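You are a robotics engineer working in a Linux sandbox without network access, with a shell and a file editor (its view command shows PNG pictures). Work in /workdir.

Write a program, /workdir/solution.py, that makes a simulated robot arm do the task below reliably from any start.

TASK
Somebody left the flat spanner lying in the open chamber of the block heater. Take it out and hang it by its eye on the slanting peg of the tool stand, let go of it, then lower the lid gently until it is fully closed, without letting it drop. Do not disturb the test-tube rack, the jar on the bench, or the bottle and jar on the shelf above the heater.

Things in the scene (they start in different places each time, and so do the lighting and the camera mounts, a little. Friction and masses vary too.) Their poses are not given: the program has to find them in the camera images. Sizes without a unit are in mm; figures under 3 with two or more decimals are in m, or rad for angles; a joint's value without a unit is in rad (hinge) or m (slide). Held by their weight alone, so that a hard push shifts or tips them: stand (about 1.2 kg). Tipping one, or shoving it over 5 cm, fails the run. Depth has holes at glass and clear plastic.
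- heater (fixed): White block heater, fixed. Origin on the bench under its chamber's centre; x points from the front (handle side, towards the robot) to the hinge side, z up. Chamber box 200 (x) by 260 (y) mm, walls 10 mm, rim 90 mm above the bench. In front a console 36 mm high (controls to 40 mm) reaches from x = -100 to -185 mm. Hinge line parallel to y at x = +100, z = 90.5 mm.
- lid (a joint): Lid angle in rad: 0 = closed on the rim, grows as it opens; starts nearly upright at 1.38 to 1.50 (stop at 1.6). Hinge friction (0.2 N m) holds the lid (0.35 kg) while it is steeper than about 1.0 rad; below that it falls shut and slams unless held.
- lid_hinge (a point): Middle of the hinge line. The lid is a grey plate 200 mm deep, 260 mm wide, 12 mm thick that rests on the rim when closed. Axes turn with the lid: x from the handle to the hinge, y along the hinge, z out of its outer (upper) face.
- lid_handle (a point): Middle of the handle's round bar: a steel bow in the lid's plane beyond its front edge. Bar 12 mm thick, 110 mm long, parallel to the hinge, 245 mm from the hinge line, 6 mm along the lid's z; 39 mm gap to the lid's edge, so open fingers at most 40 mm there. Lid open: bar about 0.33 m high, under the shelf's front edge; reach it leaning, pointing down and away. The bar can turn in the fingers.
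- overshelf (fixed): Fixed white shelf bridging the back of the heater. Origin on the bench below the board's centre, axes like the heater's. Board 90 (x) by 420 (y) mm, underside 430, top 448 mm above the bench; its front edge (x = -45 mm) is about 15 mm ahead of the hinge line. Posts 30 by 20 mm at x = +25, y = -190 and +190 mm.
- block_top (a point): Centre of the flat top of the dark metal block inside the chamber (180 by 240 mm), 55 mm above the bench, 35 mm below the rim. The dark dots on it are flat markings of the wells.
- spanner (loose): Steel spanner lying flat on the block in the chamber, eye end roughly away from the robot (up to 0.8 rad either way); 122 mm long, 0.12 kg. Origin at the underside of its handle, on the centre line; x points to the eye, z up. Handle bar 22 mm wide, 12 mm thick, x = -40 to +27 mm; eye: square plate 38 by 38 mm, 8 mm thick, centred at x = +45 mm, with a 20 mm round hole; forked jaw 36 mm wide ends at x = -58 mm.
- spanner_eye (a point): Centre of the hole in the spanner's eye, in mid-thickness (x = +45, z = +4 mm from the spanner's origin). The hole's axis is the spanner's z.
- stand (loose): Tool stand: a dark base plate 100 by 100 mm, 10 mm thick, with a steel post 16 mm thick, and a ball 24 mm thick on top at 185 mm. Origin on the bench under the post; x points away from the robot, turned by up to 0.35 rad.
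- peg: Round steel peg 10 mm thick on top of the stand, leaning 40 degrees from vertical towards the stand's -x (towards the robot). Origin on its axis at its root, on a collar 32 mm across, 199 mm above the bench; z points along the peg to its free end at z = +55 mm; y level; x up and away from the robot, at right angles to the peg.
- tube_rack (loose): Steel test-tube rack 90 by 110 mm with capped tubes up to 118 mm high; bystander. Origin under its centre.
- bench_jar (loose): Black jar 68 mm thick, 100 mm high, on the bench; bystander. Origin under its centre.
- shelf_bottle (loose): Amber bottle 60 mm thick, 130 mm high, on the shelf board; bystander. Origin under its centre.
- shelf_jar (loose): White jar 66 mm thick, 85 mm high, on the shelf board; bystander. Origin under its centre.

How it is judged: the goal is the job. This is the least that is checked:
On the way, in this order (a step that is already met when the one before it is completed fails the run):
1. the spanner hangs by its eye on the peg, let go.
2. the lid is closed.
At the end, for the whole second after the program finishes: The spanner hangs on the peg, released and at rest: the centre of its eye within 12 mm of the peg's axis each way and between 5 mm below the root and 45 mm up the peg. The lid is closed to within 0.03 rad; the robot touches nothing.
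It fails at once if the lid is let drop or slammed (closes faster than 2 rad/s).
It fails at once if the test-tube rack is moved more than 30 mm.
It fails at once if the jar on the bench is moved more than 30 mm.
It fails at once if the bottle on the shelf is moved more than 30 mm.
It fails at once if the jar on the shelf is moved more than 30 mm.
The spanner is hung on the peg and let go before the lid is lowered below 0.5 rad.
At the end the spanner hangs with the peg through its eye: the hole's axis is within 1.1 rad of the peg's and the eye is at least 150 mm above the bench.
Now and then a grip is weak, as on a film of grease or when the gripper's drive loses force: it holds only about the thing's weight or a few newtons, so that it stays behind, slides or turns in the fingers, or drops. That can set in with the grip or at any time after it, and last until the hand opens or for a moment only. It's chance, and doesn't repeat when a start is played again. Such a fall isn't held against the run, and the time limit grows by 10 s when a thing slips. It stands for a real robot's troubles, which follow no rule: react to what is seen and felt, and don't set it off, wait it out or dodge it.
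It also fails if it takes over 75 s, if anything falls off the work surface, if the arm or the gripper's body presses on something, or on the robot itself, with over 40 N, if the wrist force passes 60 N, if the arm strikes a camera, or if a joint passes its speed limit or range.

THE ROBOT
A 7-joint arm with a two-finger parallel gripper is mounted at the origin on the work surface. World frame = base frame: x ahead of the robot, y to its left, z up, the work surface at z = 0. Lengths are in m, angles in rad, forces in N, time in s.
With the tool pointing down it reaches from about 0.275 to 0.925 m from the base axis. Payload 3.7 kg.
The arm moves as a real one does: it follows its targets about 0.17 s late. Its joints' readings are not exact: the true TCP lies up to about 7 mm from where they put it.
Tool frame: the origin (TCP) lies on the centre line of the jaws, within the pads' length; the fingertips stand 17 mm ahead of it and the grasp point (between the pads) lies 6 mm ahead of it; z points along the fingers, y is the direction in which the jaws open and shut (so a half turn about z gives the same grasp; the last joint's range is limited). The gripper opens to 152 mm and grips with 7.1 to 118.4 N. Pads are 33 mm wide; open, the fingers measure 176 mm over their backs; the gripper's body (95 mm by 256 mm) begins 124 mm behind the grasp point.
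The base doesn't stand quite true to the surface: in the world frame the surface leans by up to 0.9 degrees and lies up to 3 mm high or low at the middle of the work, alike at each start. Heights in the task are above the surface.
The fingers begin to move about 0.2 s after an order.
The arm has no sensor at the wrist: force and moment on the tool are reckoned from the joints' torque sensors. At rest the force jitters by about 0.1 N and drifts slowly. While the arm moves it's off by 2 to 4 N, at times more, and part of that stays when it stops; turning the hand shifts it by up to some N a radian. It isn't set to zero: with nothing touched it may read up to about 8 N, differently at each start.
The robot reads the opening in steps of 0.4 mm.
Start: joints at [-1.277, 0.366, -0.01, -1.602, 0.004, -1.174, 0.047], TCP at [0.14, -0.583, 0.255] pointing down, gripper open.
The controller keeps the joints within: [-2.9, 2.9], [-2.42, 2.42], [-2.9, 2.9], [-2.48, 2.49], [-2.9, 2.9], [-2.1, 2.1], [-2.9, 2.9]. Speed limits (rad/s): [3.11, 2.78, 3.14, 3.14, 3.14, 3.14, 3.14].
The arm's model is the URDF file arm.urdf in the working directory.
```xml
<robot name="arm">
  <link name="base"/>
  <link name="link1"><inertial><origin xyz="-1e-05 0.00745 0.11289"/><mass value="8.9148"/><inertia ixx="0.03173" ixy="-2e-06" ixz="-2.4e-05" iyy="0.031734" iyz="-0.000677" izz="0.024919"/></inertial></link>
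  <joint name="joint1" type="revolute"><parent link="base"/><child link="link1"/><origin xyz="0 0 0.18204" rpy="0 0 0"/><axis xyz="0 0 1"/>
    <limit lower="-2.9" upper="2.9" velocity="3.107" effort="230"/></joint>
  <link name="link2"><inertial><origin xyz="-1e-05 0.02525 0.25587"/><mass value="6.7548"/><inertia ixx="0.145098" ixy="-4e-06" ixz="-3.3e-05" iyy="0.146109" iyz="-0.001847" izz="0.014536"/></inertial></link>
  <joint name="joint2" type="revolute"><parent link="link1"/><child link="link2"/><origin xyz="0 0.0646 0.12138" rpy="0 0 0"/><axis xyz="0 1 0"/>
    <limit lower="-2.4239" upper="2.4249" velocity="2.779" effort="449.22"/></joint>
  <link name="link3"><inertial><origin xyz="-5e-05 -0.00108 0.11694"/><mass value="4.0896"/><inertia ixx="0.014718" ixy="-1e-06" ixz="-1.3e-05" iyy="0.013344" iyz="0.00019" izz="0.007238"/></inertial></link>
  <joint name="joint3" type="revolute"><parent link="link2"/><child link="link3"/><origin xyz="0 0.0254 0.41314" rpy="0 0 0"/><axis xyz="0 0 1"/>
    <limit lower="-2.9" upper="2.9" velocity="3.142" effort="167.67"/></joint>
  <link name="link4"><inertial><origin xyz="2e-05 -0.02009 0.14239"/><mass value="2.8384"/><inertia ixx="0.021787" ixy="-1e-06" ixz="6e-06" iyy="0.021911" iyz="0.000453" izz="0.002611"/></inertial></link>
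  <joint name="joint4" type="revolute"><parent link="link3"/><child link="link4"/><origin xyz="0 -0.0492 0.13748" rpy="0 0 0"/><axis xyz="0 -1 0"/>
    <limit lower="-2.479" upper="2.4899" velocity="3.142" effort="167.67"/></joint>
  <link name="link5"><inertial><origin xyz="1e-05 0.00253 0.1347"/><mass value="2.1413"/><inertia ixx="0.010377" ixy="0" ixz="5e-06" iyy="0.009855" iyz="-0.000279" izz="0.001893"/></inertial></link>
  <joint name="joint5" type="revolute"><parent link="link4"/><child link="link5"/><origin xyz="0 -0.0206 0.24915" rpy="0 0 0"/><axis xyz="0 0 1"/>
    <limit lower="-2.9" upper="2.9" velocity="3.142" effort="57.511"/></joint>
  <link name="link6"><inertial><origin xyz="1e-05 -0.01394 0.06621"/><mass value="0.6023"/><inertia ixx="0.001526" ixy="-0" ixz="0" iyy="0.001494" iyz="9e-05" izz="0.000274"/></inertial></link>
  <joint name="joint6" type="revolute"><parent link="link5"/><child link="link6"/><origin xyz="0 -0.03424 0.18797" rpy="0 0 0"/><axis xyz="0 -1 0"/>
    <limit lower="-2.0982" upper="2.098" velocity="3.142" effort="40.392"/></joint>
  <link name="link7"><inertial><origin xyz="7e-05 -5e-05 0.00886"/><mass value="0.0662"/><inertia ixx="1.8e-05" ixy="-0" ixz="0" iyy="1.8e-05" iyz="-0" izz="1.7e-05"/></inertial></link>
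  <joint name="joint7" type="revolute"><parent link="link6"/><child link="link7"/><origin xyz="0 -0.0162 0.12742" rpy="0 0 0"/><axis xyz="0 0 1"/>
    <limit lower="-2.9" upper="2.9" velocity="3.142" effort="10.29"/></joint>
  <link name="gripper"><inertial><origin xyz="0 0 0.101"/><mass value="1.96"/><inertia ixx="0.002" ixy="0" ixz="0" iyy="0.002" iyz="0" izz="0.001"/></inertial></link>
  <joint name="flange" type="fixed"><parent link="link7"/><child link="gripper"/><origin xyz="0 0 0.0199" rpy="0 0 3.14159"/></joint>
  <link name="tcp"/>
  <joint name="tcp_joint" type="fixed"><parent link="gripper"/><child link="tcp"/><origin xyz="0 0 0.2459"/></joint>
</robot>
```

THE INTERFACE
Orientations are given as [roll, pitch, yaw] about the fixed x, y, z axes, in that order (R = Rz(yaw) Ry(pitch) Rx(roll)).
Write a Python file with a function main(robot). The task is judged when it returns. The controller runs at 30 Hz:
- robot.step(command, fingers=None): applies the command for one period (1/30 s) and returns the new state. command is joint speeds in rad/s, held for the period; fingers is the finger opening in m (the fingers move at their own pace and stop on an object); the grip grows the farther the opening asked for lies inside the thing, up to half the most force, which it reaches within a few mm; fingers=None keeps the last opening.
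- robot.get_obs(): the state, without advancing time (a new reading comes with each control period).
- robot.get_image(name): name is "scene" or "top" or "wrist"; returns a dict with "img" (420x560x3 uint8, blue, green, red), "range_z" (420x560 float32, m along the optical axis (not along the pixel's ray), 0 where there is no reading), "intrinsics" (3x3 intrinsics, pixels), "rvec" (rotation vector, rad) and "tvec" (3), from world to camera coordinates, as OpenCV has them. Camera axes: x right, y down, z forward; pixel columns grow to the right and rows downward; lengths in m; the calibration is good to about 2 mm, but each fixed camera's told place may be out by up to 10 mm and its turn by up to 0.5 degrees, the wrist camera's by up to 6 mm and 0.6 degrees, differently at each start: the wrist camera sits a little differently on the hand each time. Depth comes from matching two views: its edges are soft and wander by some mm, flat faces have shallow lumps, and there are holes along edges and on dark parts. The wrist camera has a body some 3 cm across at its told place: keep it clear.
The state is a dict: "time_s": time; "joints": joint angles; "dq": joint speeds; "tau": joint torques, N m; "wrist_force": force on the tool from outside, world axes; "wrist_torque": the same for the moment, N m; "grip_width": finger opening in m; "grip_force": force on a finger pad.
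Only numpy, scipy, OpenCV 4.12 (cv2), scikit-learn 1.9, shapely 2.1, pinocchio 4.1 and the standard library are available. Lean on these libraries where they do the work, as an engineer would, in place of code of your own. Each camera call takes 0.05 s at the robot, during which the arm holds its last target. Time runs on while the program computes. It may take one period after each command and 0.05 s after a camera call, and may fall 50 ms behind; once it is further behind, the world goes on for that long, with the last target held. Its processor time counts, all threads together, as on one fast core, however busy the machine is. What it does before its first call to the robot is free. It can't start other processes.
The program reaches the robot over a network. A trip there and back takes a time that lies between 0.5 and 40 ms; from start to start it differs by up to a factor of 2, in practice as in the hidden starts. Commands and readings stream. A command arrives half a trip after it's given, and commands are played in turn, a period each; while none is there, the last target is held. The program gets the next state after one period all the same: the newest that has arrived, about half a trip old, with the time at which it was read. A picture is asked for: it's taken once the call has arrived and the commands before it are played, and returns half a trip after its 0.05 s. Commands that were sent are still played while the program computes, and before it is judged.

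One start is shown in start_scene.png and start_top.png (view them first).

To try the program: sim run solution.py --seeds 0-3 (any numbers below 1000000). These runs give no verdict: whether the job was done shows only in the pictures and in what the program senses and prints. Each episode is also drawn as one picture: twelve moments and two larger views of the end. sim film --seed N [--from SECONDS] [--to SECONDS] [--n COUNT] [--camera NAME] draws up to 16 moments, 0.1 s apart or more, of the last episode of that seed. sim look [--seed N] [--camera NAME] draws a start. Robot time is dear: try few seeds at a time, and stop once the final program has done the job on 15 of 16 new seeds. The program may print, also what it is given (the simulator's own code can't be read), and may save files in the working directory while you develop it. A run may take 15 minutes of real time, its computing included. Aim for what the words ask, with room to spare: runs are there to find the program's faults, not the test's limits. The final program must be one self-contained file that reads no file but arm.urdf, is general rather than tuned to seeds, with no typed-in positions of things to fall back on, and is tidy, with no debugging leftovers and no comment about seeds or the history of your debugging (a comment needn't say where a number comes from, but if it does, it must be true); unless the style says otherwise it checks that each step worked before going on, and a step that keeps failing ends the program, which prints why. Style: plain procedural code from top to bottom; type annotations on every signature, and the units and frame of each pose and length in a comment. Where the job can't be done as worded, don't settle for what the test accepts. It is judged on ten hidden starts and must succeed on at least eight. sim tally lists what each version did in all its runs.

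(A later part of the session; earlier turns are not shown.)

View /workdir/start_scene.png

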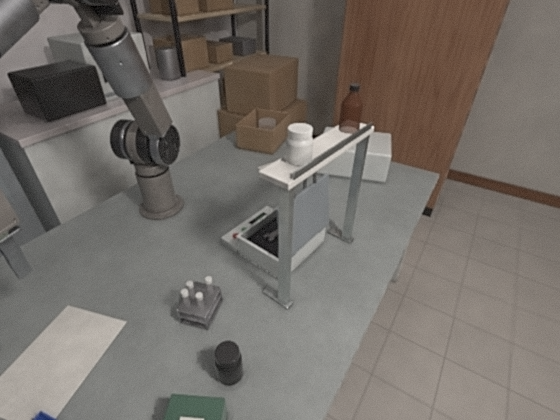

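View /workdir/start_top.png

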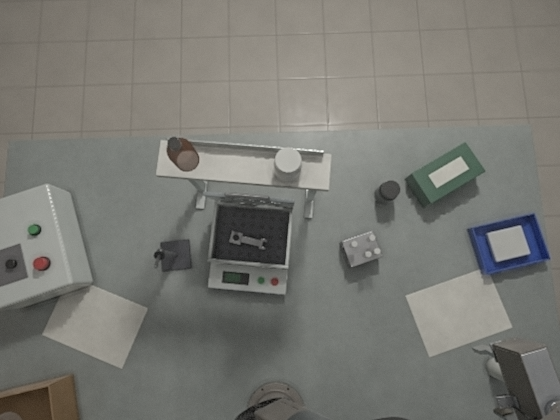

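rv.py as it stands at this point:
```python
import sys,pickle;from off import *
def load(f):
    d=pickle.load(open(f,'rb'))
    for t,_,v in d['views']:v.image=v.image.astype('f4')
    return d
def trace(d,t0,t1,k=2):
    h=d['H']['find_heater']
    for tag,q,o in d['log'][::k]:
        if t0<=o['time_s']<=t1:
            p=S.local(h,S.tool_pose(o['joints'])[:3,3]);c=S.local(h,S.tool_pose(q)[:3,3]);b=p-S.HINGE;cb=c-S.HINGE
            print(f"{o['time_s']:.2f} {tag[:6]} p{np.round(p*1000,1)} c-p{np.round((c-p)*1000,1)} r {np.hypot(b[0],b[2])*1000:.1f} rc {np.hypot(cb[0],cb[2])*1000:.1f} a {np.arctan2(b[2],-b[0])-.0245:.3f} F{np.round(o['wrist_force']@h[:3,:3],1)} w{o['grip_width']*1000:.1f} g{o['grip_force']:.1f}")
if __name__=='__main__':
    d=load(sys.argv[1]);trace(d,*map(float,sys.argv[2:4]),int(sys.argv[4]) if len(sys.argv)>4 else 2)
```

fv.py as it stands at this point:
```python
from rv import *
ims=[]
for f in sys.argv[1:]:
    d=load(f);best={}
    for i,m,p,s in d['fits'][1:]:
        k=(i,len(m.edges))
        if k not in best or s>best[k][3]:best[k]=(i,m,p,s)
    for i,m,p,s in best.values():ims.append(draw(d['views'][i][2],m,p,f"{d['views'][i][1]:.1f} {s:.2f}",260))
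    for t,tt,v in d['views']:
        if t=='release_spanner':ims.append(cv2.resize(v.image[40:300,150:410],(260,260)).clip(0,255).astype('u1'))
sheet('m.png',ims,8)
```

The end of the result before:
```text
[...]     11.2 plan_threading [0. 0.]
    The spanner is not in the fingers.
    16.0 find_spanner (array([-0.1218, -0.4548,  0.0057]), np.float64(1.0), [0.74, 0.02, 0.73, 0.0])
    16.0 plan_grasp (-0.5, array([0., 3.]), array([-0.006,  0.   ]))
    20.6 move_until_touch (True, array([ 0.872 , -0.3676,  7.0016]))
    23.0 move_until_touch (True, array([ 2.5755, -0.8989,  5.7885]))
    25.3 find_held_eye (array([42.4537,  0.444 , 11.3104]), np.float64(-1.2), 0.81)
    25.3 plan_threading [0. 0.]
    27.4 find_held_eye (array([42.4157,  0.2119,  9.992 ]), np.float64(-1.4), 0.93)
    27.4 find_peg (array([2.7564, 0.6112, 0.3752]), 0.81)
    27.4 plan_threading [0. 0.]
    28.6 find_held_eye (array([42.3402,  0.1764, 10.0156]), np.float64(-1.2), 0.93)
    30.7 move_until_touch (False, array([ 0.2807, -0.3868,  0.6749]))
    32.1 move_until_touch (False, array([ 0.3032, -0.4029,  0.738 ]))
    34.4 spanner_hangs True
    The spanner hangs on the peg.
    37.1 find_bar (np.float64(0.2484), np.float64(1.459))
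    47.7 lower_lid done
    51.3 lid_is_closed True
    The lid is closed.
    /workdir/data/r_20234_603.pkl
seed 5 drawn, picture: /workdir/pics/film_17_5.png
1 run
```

```bash
cd /workdir; python3 rv.py data/r_20196_606.pkl 8.9 13 2; echo; python3 rv.py data/r_20186_570.pkl 34.5 38 2;echo;  python3 rv.py data/r_20186_570.pkl 12 14.2 3; python3 fv.py data/r_20186_570.pkl
```

View /workdir/m.png

View /workdir/pics/film_16_4.png

```text
8.95 pick_s p[-17.7  37.9  84.8] c-p[-0.2  0.2 -3. ] r 117.8 rc 118.2 a -0.073 F[ 1.3 -1.1 -0.3] w65.1 g0.0
9.02 pick_s p[-17.5  37.9  83.3] c-p[-0.5  0.1 -1.5] r 117.7 rc 118.2 a -0.086 F[ 1.4  0.4 -1. ] w65.1 g0.0
9.08 pick_s p[-17.1  38.   83.2] c-p[-0.8  0.  -1.3] r 117.3 rc 118.2 a -0.087 F[ 1.4 -0.4 -0.2] w65.1 g0.0
9.15 pick_s p[-16.8  38.1  83.2] c-p[-1.1 -0.  -1.4] r 117.1 rc 118.2 a -0.087 F[1.6 0.7 0.5] w65.1 g0.0
9.22 pick_s p[-16.8  38.1  83.2] c-p[-1.1 -0.  -1.3] r 117.0 rc 118.2 a -0.087 F[1.5 0.7 0.8] w65.1 g0.0
9.28 pick_s p[-16.9  38.1  83.1] c-p[-1.  -0.  -1.3] r 117.1 rc 118.2 a -0.088 F[1.2 0.2 0.1] w65.1 g0.0
9.35 pick_s p[-16.9  38.1  83.1] c-p[-1.  -0.  -1.6] r 117.1 rc 118.2 a -0.088 F[0.9 0.  0.6] w65.1 g0.0
9.42 pick_s p[-16.9  38.   83.1] c-p[-1.   0.  -2.1] r 117.1 rc 118.3 a -0.088 F[0.9 0.2 0.5] w65.1 g0.0
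9.48 pick_s p[-16.9  38.1  83. ] c-p[-1.  -0.  -2.7] r 117.1 rc 118.3 a -0.088 F[1.4 0.  1. ] w65.1 g0.0
9.55 pick_s p[-16.8  38.1  82.8] c-p[-1.1 -0.  -3.1] r 117.0 rc 118.4 a -0.090 F[1.6 0.2 1. ] w65.1 g0.0
9.62 pick_s p[-16.9  38.1  82. ] c-p[-1.   0.  -2.9] r 117.2 rc 118.4 a -0.097 F[ 1.7 -1.1  0.5] w65.1 g0.0
9.68 pick_s p[-17.1  38.   81.1] c-p[-0.8  0.1 -2.6] r 117.5 rc 118.5 a -0.105 F[3.  0.1 0.4] w65.1 g0.0
9.75 pick_s p[-17.2  38.   80.3] c-p[-0.7  0.1 -2.4] r 117.6 rc 118.5 a -0.111 F[ 2.5 -0.6 -0.3] w65.1 g0.2
9.82 pick_s p[-17.1  38.   79.8] c-p[-0.8  0.1 -2.5] r 117.6 rc 118.6 a -0.116 F[ 1.1 -1.5 10.3] w65.1 g5.5
9.88 pick_s p[-17.1  38.1  79.6] c-p[-0.  -0.   0.2] r 117.6 rc 117.6 a -0.118 F[-2.1 -2.3 20.9] w65.1 g10.5
9.95 pick_s p[-17.1  38.1  79.6] c-p[-0.  -0.   0.2] r 117.6 rc 117.6 a -0.118 F[-2.5 -2.3 22.1] w65.1 g11.3
10.02 pick_s p[-17.1  38.1  79.6] c-p[-0.  -0.   1.5] r 117.6 rc 117.5 a -0.118 F[-2.5 -2.2 22. ] w65.1 g11.2
10.08 pick_s p[-17.1  38.   79.6] c-p[ 0.  -0.   1.5] r 117.6 rc 117.5 a -0.118 F[-2.7 -1.9 22.1] w65.1 g11.3
10.15 pick_s p[-17.1  38.   79.6] c-p[-0.  -0.   1.5] r 117.6 rc 117.5 a -0.118 F[-2.7 -2.1 22.1] w65.1 g11.3
10.22 pick_s p[-17.1  38.1  79.6] c-p[ 0.  -0.   1.5] r 117.6 rc 117.5 a -0.118 F[-2.6 -2.1 22.2] w65.1 g11.3
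10.28 pick_s p[-17.7  38.5  79.3] c-p[ 0.6 -0.5  1.7] r 118.2 rc 117.5 a -0.119 F[-16.9  10.6  25.9] w62.5 g12.7
10.35 pick_s p[-18.3  38.5  79.2] c-p[ 1.2 -0.5  1.9] r 118.8 rc 117.5 a -0.120 F[-2.1  1.5  6.4] w51.3 g3.0
10.42 pick_s p[-18.3  38.5  79.2] c-p[ 1.2 -0.5  1.9] r 118.8 rc 117.5 a -0.120 F[-0.2 -1.4  0.6] w36.8 g2.9
10.48 pick_s p[-18.2  38.5  79.1] c-p[ 1.2 -0.5  1.9] r 118.8 rc 117.5 a -0.120 F[ 0.4 -1.1  1.2] w23.8 g0.0
10.55 pick_s p[-18.2  38.5  79.2] c-p[ 1.1 -0.5  1.9] r 118.8 rc 117.5 a -0.120 F[ 0.5 -0.5  0.8] w21.2 g58.9
10.62 pick_s p[-18.2  38.5  79.2] c-p[ 1.1 -0.5  1.9] r 118.8 rc 117.5 a -0.120 F[ 0.5 -0.1  0.6] w21.2 g58.9
10.68 pick_s p[-18.2  38.5  79.2] c-p[ 1.1 -0.5  1.9] r 118.8 rc 117.5 a -0.120 F[ 0.5 -0.1  0.6] w21.2 g58.9
10.75 pick_s p[-18.2  38.5  79.2] c-p[ 1.1 -0.5  1.9] r 118.8 rc 117.5 a -0.120 F[0.4 0.  0.4] w21.2 g58.9
10.82 pick_s p[-18.1  38.3  79.2] c-p[ 1.  -0.2  1.9] r 118.7 rc 117.5 a -0.120 F[ 1.2 -0.2  0.4] w21.2 g58.9
10.88 pick_s p[-18.   38.1  79.2] c-p[ 1.  -0.   1.8] r 118.6 rc 117.5 a -0.120 F[0.8 0.5 0.2] w21.2 g58.9
10.95 pick_s p[-18.   38.   79.2] c-p[0.9 0.  1.8] r 118.5 rc 117.5 a -0.120 F[0.8 1.1 1. ] w26.8 g0.0
11.02 pick_s p[-18.   37.9  79.2] c-p[0.9 0.1 1.8] r 118.5 rc 117.5 a -0.120 F[1.  0.8 0.8] w28.6 g0.0
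11.08 pick_s p[-17.9  37.9  79.2] c-p[0.9 0.2 1.8] r 118.5 rc 117.5 a -0.120 F[1.1 0.9 1.1] w29.0 g0.0
11.15 pick_s p[-17.9  37.8  79.2] c-p[0.8 0.2 1.8] r 118.5 rc 117.5 a -0.120 F[0.9 0.9 1. ] w29.0 g0.0
11.22 pick_s p[-17.8  37.8  79.6] c-p[0.7 0.2 1.5] r 118.3 rc 117.5 a -0.117 F[0.6 0.3 1.5] w29.0 g0.0
11.28 pick_s p[-17.6  37.9  80.2] c-p[0.5 0.2 0.8] r 118.0 rc 117.5 a -0.112 F[0.1 1.1 1. ] w29.4 g0.0
11.35 pick_s p[-17.4  37.9  80.7] c-p[ 0.3  0.1 -0. ] r 117.8 rc 117.5 a -0.108 F[0.3 0.6 1.1] w29.4 g0.0
11.42 pick_s p[-17.2  37.9  81. ] c-p[ 0.2  0.1 -0.9] r 117.6 rc 117.5 a -0.105 F[-0.4  1.5  1.1] w29.4 g0.0
11.48 pick_s p[-17.2  37.9  81.1] c-p[ 0.2  0.1 -1.5] r 117.6 rc 117.6 a -0.105 F[0.1 1.6 0.9] w29.4 g0.0
11.55 pick_s p[-17.2  37.9  81.1] c-p[ 0.2  0.1 -2.1] r 117.6 rc 117.6 a -0.105 F[0.2 1.3 1. ] w29.4 g0.0
11.62 pick_s p[-17.2  37.9  81.1] c-p[ 0.2  0.2 -2.7] r 117.6 rc 117.7 a -0.105 F[0.2 1.5 1. ] w29.4 g0.0
11.68 pick_s p[-17.2  37.6  81.1] c-p[ 0.1  0.5 -3.3] r 117.5 rc 117.7 a -0.105 F[0.7 1.4 0.5] w29.4 g0.0
11.75 pick_s p[-17.1  37.3  81.1] c-p[ 0.   0.8 -3.9] r 117.5 rc 117.8 a -0.105 F[1.6 1.3 0.6] w29.4 g0.0
11.82 pick_s p[-16.9  37.3  81.1] c-p[-0.1  0.8 -4.5] r 117.3 rc 117.9 a -0.105 F[1.1 1.  0.1] w29.4 g0.0
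11.88 pick_s p[-15.9  37.5  81.4] c-p[-1.2  0.6 -5.4] r 116.2 rc 117.9 a -0.103 F[1.4 0.6 0.1] w29.4 g0.0
11.95 pick_s p[-15.   37.6  81.6] c-p[-2.   0.5 -6.2] r 115.4 rc 118.0 a -0.102 F[ 1.3  0.6 -0.1] w29.4 g0.0
12.02 pick_s p[-14.4  37.7  81.3] c-p[-2.6  0.4 -6.5] r 114.8 rc 118.1 a -0.105 F[ 2.   0.6 -0.1] w29.4 g0.0
12.08 pick_s p[-14.2  37.8  80.2] c-p[-2.8  0.4 -6. ] r 114.7 rc 118.2 a -0.115 F[ 2.8  0.2 -0.9] w29.4 g0.0
12.15 pick_s p[-14.2  37.8  78.8] c-p[-2.8  0.4 -5.2] r 114.8 rc 118.3 a -0.127 F[ 1.8  1.5 -0.3] w29.4 g0.1
12.22 pick_s p[-14.1  37.8  77.8] c-p[-0.  -0.   0.4] r 114.8 rc 114.8 a -0.135 F[-5.1  1.6 32.3] w29.4 g16.6
12.28 pick_s p[-14.1  37.8  77.7] c-p[-0.1  0.   0.5] r 114.8 rc 114.8 a -0.136 F[-7.9  1.  42.7] w29.4 g21.7
12.35 pick_s p[-14.1  37.8  77.7] c-p[-0.   0.   0.5] r 114.8 rc 114.8 a -0.136 F[-7.9  1.2 43.1] w29.4 g21.9
12.42 pick_s p[-14.1  37.8  77.7] c-p[-0.  -0.   1.5] r 114.8 rc 114.7 a -0.136 F[-8.   1.1 43. ] w29.4 g21.8
12.48 pick_s p[-14.1  37.8  77.7] c-p[-0.  -0.   1.5] r 114.8 rc 114.7 a -0.136 F[-7.9  1.3 42.9] w29.4 g21.8
12.55 pick_s p[-14.   37.8  77.7] c-p[-0.1 -0.   1.5] r 114.7 rc 114.7 a -0.136 F[-10.7   0.4  39.5] w29.4 g20.1
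12.62 pick_s p[-14.   37.8  77.7] c-p[-0.1 -0.   1.5] r 114.7 rc 114.7 a -0.136 F[-10.9   0.4  39.7] w29.4 g20.2

34.56 pick_s p[-282.7   45.7   25.6] c-p[-1.2 -0.1 -2. ] r 388.2 rc 389.7 a -0.192 F[ 2.4  0.4 -0.2] w40.2 g0.0
34.62 pick_s p[-282.5   45.7   25.3] c-p[-1.4 -0.1 -2.3] r 388.1 rc 389.8 a -0.193 F[ 2.6 -0.2 -1. ] w40.2 g0.0
34.69 pick_s p[-282.7   45.7   24.6] c-p[-1.2 -0.1 -2.3] r 388.3 rc 389.9 a -0.195 F[ 2.6 -0.4 -0.7] w40.2 g0.0
34.76 pick_s p[-282.8   45.7   23.9] c-p[-1.  -0.1 -2.1] r 388.6 rc 390.0 a -0.197 F[ 2.  -0.1  0. ] w40.2 g0.0
34.83 pick_s p[-283.    45.6   23.2] c-p[-0.9 -0.  -2. ] r 388.9 rc 390.1 a -0.199 F[3.  0.4 0.4] w40.2 g0.0
34.89 pick_s p[-283.1   45.6   22.5] c-p[-0.8 -0.  -1.9] r 389.1 rc 390.2 a -0.200 F[ 2.  -0.7 -0.3] w40.2 g0.0
34.96 pick_s p[-283.1   45.6   21.8] c-p[-0.8 -0.  -1.9] r 389.2 rc 390.3 a -0.202 F[ 1.9 -1.2 -0.8] w40.2 g0.0
35.02 pick_s p[-283.1   45.6   21.2] c-p[-0.8 -0.  -1.9] r 389.3 rc 390.4 a -0.203 F[ 1.1 -1.6 -1.2] w40.2 g0.0
35.09 pick_s p[-283.1   45.7   20.6] c-p[-0.8 -0.  -1.9] r 389.4 rc 390.5 a -0.205 F[ 1.1 -1.1 -0.1] w40.2 g0.1
35.16 pick_s p[-283.1   45.6   20.1] c-p[-0.8  0.  -2. ] r 389.5 rc 390.6 a -0.206 F[0.9 0.2 8.5] w40.2 g4.5
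35.23 pick_s p[-283.1   45.6   19.8] c-p[-0.   0.   0.3] r 389.6 rc 389.5 a -0.207 F[ 1.8  2.3 26. ] w39.8 g12.9
35.29 pick_s p[-283.1   45.5   19.7] c-p[-0.   0.1  0.4] r 389.6 rc 389.5 a -0.207 F[ 1.8  3.3 29.5] w39.8 g14.8
35.36 pick_s p[-283.1   45.5   19.7] c-p[-0.  -0.   1.5] r 389.6 rc 389.3 a -0.207 F[ 1.8  3.2 29.5] w39.8 g14.8
35.42 pick_s p[-283.1   45.6   19.7] c-p[-0.  -0.   1.5] r 389.6 rc 389.3 a -0.207 F[ 2.   3.3 29.6] w39.8 g14.8
35.49 pick_s p[-283.1   45.6   19.7] c-p[-0.  -0.   1.5] r 389.6 rc 389.3 a -0.207 F[ 1.8  3.  29.8] w39.8 g14.8
35.56 pick_s p[-283.1   45.6   19.7] c-p[-0.  -0.   1.5] r 389.6 rc 389.3 a -0.207 F[ 1.9  3.2 29.6] w39.8 g14.8
35.62 pick_s p[-282.4   45.    19.7] c-p[-0.7  0.6  1.5] r 388.9 rc 389.3 a -0.207 F[ 14.7 -17.2  15.6] w36.5 g7.5
35.69 pick_s p[-282.9   44.9   19.7] c-p[-0.2  0.6  1.5] r 389.4 rc 389.3 a -0.207 F[ 2.1 -2.7  2.5] w24.9 g0.7
35.76 pick_s p[-282.9   44.9   19.7] c-p[-0.2  0.6  1.5] r 389.4 rc 389.3 a -0.207 F[ 2.1 -2.7  1. ] w21.6 g58.8
35.83 pick_s p[-282.9   44.9   19.7] c-p[-0.2  0.6  1.5] r 389.4 rc 389.3 a -0.207 F[ 2.1 -2.7  1. ] w21.6 g58.7
35.89 pick_s p[-282.9   44.9   19.7] c-p[-0.2  0.6  1.5] r 389.4 rc 389.3 a -0.207 F[ 2.3 -2.6  7.6] w21.6 g44.6
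35.96 pick_s p[-282.9   44.9   19.7] c-p[-0.2  0.6  1.5] r 389.4 rc 389.3 a -0.207 F[ 1.9 -2.6  2.2] w22.3 g7.8
36.02 pick_s p[-283.2   44.9   19.8] c-p[0.1 0.7 1.4] r 389.6 rc 389.3 a -0.207 F[ 1.7 -1.3  0.8] w22.3 g6.4
36.09 pick_s p[-283.7   44.8   19.9] c-p[0.6 0.8 1.3] r 390.1 rc 389.3 a -0.206 F[ 1.8 -1.7  0.9] w22.3 g6.4
36.16 pick_s p[-284.    44.7   20. ] c-p[0.9 0.9 1.2] r 390.4 rc 389.3 a -0.206 F[ 0.4 -1.5  0.2] w25.7 g0.1
36.23 pick_s p[-284.2   44.6   20.2] c-p[1.1 0.9 1.1] r 390.6 rc 389.3 a -0.206 F[-0.2 -1.2  0.2] w28.6 g0.1
36.29 pick_s p[-284.    44.9   20.5] c-p[0.9 0.7 0.7] r 390.3 rc 389.3 a -0.205 F[-0.4 -1.1  0.4] w29.4 g0.0
36.36 pick_s p[-283.8   45.1   20.8] c-p[0.7 0.4 0.4] r 390.1 rc 389.3 a -0.204 F[-0.1  0.  -0.1] w29.4 g0.0
36.42 pick_s p[-283.6   45.3   21. ] c-p[0.5 0.3 0.2] r 389.8 rc 389.3 a -0.204 F[0.2 0.  1. ] w29.4 g0.0
36.49 pick_s p[-283.5   45.3   21.1] c-p[0.4 0.2 0.1] r 389.7 rc 389.3 a -0.203 F[0.2 0.1 0.6] w29.8 g0.0
36.56 pick_s p[-283.4   45.4   21.2] c-p[ 0.3  0.2 -0.1] r 389.7 rc 389.3 a -0.203 F[0.9 0.  0.2] w29.8 g0.0
36.62 pick_s p[-283.8   45.3   21.3] c-p[ 0.7  0.2 -0.7] r 390.0 rc 389.4 a -0.203 F[ 0.4 -0.5  0.7] w29.8 g0.0
36.69 pick_s p[-283.9   45.3   21.3] c-p[ 0.8  0.2 -1.3] r 390.0 rc 389.5 a -0.203 F[ 0.6 -0.3  0.5] w29.8 g0.0
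36.76 pick_s p[-283.9   45.3   21.3] c-p[ 0.8  0.2 -1.9] r 390.1 rc 389.6 a -0.203 F[ 0.5 -0.6  0.6] w29.8 g0.0
36.83 pick_s p[-283.9   45.3   21.3] c-p[ 0.8  0.2 -2.5] r 390.0 rc 389.7 a -0.203 F[ 0.4 -0.6  0.6] w29.8 g0.0
36.89 pick_s p[-283.9   45.3   21.3] c-p[ 0.8  0.2 -3.1] r 390.0 rc 389.8 a -0.203 F[ 0.6 -0.7  0.7] w29.8 g0.0
36.96 pick_s p[-283.9   45.3   21.3] c-p[ 0.8  0.2 -3.7] r 390.0 rc 389.9 a -0.203 F[ 0.4 -0.8  0.8] w29.8 g0.0
37.02 pick_s p[-282.8   45.6   21.1] c-p[-0.2  0.  -4.1] r 389.0 rc 390.0 a -0.204 F[1.9 0.3 1.2] w29.8 g0.0
37.09 pick_s p[-281.7   45.8   20.6] c-p[-1.3 -0.2 -4.2] r 388.1 rc 390.1 a -0.206 F[ 2.7 -0.   0.9] w29.8 g0.0
37.16 pick_s p[-281.4   45.9   19.7] c-p[-1.6 -0.3 -3.9] r 387.9 rc 390.3 a -0.208 F[ 2.5 -1.3  3.8] w29.8 g1.7
37.23 pick_s p[-281.5   45.9   18.9] c-p[0.  0.  0.3] r 388.2 rc 388.1 a -0.210 F[ 6.1  0.5 46.1] w29.4 g22.5
37.29 pick_s p[-281.4   45.9   18.7] c-p[-0.1  0.   0.5] r 388.1 rc 388.1 a -0.210 F[ 1.2  0.6 62.2] w29.4 g30.3
37.36 pick_s p[-281.4   45.9   18.7] c-p[-0.1  0.   0.5] r 388.1 rc 388.1 a -0.210 F[ 1.   0.2 62.3] w29.4 g30.3

12.08 pick_s p[-26.   10.4  73.4] c-p[-0.5 -0.2 -3.3] r 127.1 rc 128.1 a -0.160 F[-7.5  4.1 24.6] w29.4 g12.7
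12.18 pick_s p[-26.   10.4  73.2] c-p[-0.  -0.   0.2] r 127.1 rc 127.1 a -0.161 F[-11.8   4.4  48.7] w29.4 g24.8
12.28 pick_s p[-26.   10.4  73.2] c-p[-0.  -0.   1.5] r 127.1 rc 127.0 a -0.161 F[-11.7   4.3  48.9] w29.4 g25.0
12.38 pick_s p[-26.   10.4  73.2] c-p[-0.  -0.   1.5] r 127.2 rc 127.0 a -0.161 F[-11.8   4.4  49. ] w29.4 g25.0
12.48 pick_s p[-26.   10.4  73.2] c-p[-0.  -0.   1.5] r 127.2 rc 127.0 a -0.161 F[-11.9   4.5  48.9] w29.4 g25.0
12.58 pick_s p[-25.4  10.1  73.3] c-p[-0.6  0.3  1.4] r 126.6 rc 127.0 a -0.161 F[-1.7 -5.4 34. ] w21.6 g58.7
12.68 pick_s p[-25.4  10.   73.3] c-p[-0.6  0.3  1.4] r 126.6 rc 127.0 a -0.161 F[-2.2 -5.5 35.8] w21.6 g60.8
12.78 pick_s p[-25.4  10.1  73.3] c-p[-0.6  0.3  1.4] r 126.6 rc 127.0 a -0.161 F[-1.8 -1.9 34.9] w21.6 g77.2
12.88 pick_s p[-25.4  10.2  73.3] c-p[-0.4  0.2  2.8] r 126.5 rc 126.6 a -0.161 F[-0.5  1.5 35.2] w21.9 g23.9
12.98 pick_s p[-25.4  10.2  73.3] c-p[0.4 0.1 9.2] r 126.5 rc 125.2 a -0.161 F[-0.4  1.5 35.2] w21.9 g20.7
13.08 pick_s p[-26.1  10.4  73.5] c-p[ 2.5 -0.2 19.3] r 127.3 rc 123.6 a -0.158 F[ 1.1  0.1 10.9] w21.9 g7.5
13.18 pick_s p[-31.3  12.2  76.3] c-p[ 9.1 -2.1 27.4] r 132.1 rc 122.9 a -0.132 F[-2.4  0.8 -2.7] w21.9 g4.1
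13.28 pick_s p[-28.8  11.3  87.3] c-p[ 7.1 -1.4 27.1] r 128.8 rc 124.0 a -0.049 F[ 0.1 -0.4 -1.3] w12.3 g0.0
13.38 pick_s p[-24.2  10.2 101.8] c-p[-0.1 -0.4 22.6] r 124.7 rc 128.8 a 0.066 F[ 1.9 -1.1  0.3] w1.5 g0.0
13.48 pick_s p[-22.9   9.7 114.8] c-p[-7.1  0.3 18.7] r 125.3 rc 137.0 a 0.171 F[1.2 0.3 0.2] w0.4 g0.0
13.58 pick_s p[-25.8   9.7 125.6] c-p[-10.6   0.3  16.9] r 130.6 rc 146.0 a 0.247 F[-0.2 -0.8 -3. ] w0.4 g0.0
13.68 pick_s p[-29.4   9.9 136.2] c-p[-13.4   0.3  15.2] r 137.3 rc 155.3 a 0.315 F[-1.  -0.3  0.7] w0.4 g0.0
13.78 pick_s p[-32.8  10.1 147.1] c-p[-16.5   0.2  13.2] r 144.3 rc 164.8 a 0.378 F[-1.2 -0.4  1.3] w0.4 g0.0
13.88 pick_s p[-38.4  10.6 156.6] c-p[-17.3  -0.2  12.6] r 153.4 rc 174.5 a 0.421 F[0.  0.4 0.9] w0.4 g0.0
13.98 pick_s p[-46.8  11.4 164.4] c-p[-15.   -0.9  13.3] r 164.4 rc 183.8 a 0.442 F[-0.7 -0.3 -0.7] w0.4 g0.0
14.08 pick_s p[-54.4  12.1 172.5] c-p[-11.3  -1.5  10.6] r 174.8 rc 189.8 a 0.464 F[-1.   1.9 -0.7] w0.4 g0.0
14.18 pick_s p[-60.2  11.7 179.8] c-p[-6.4 -1.1  4.6] r 183.4 rc 191.3 a 0.484 F[-0.6  0.2  1.7] w0.4 g0.0
```

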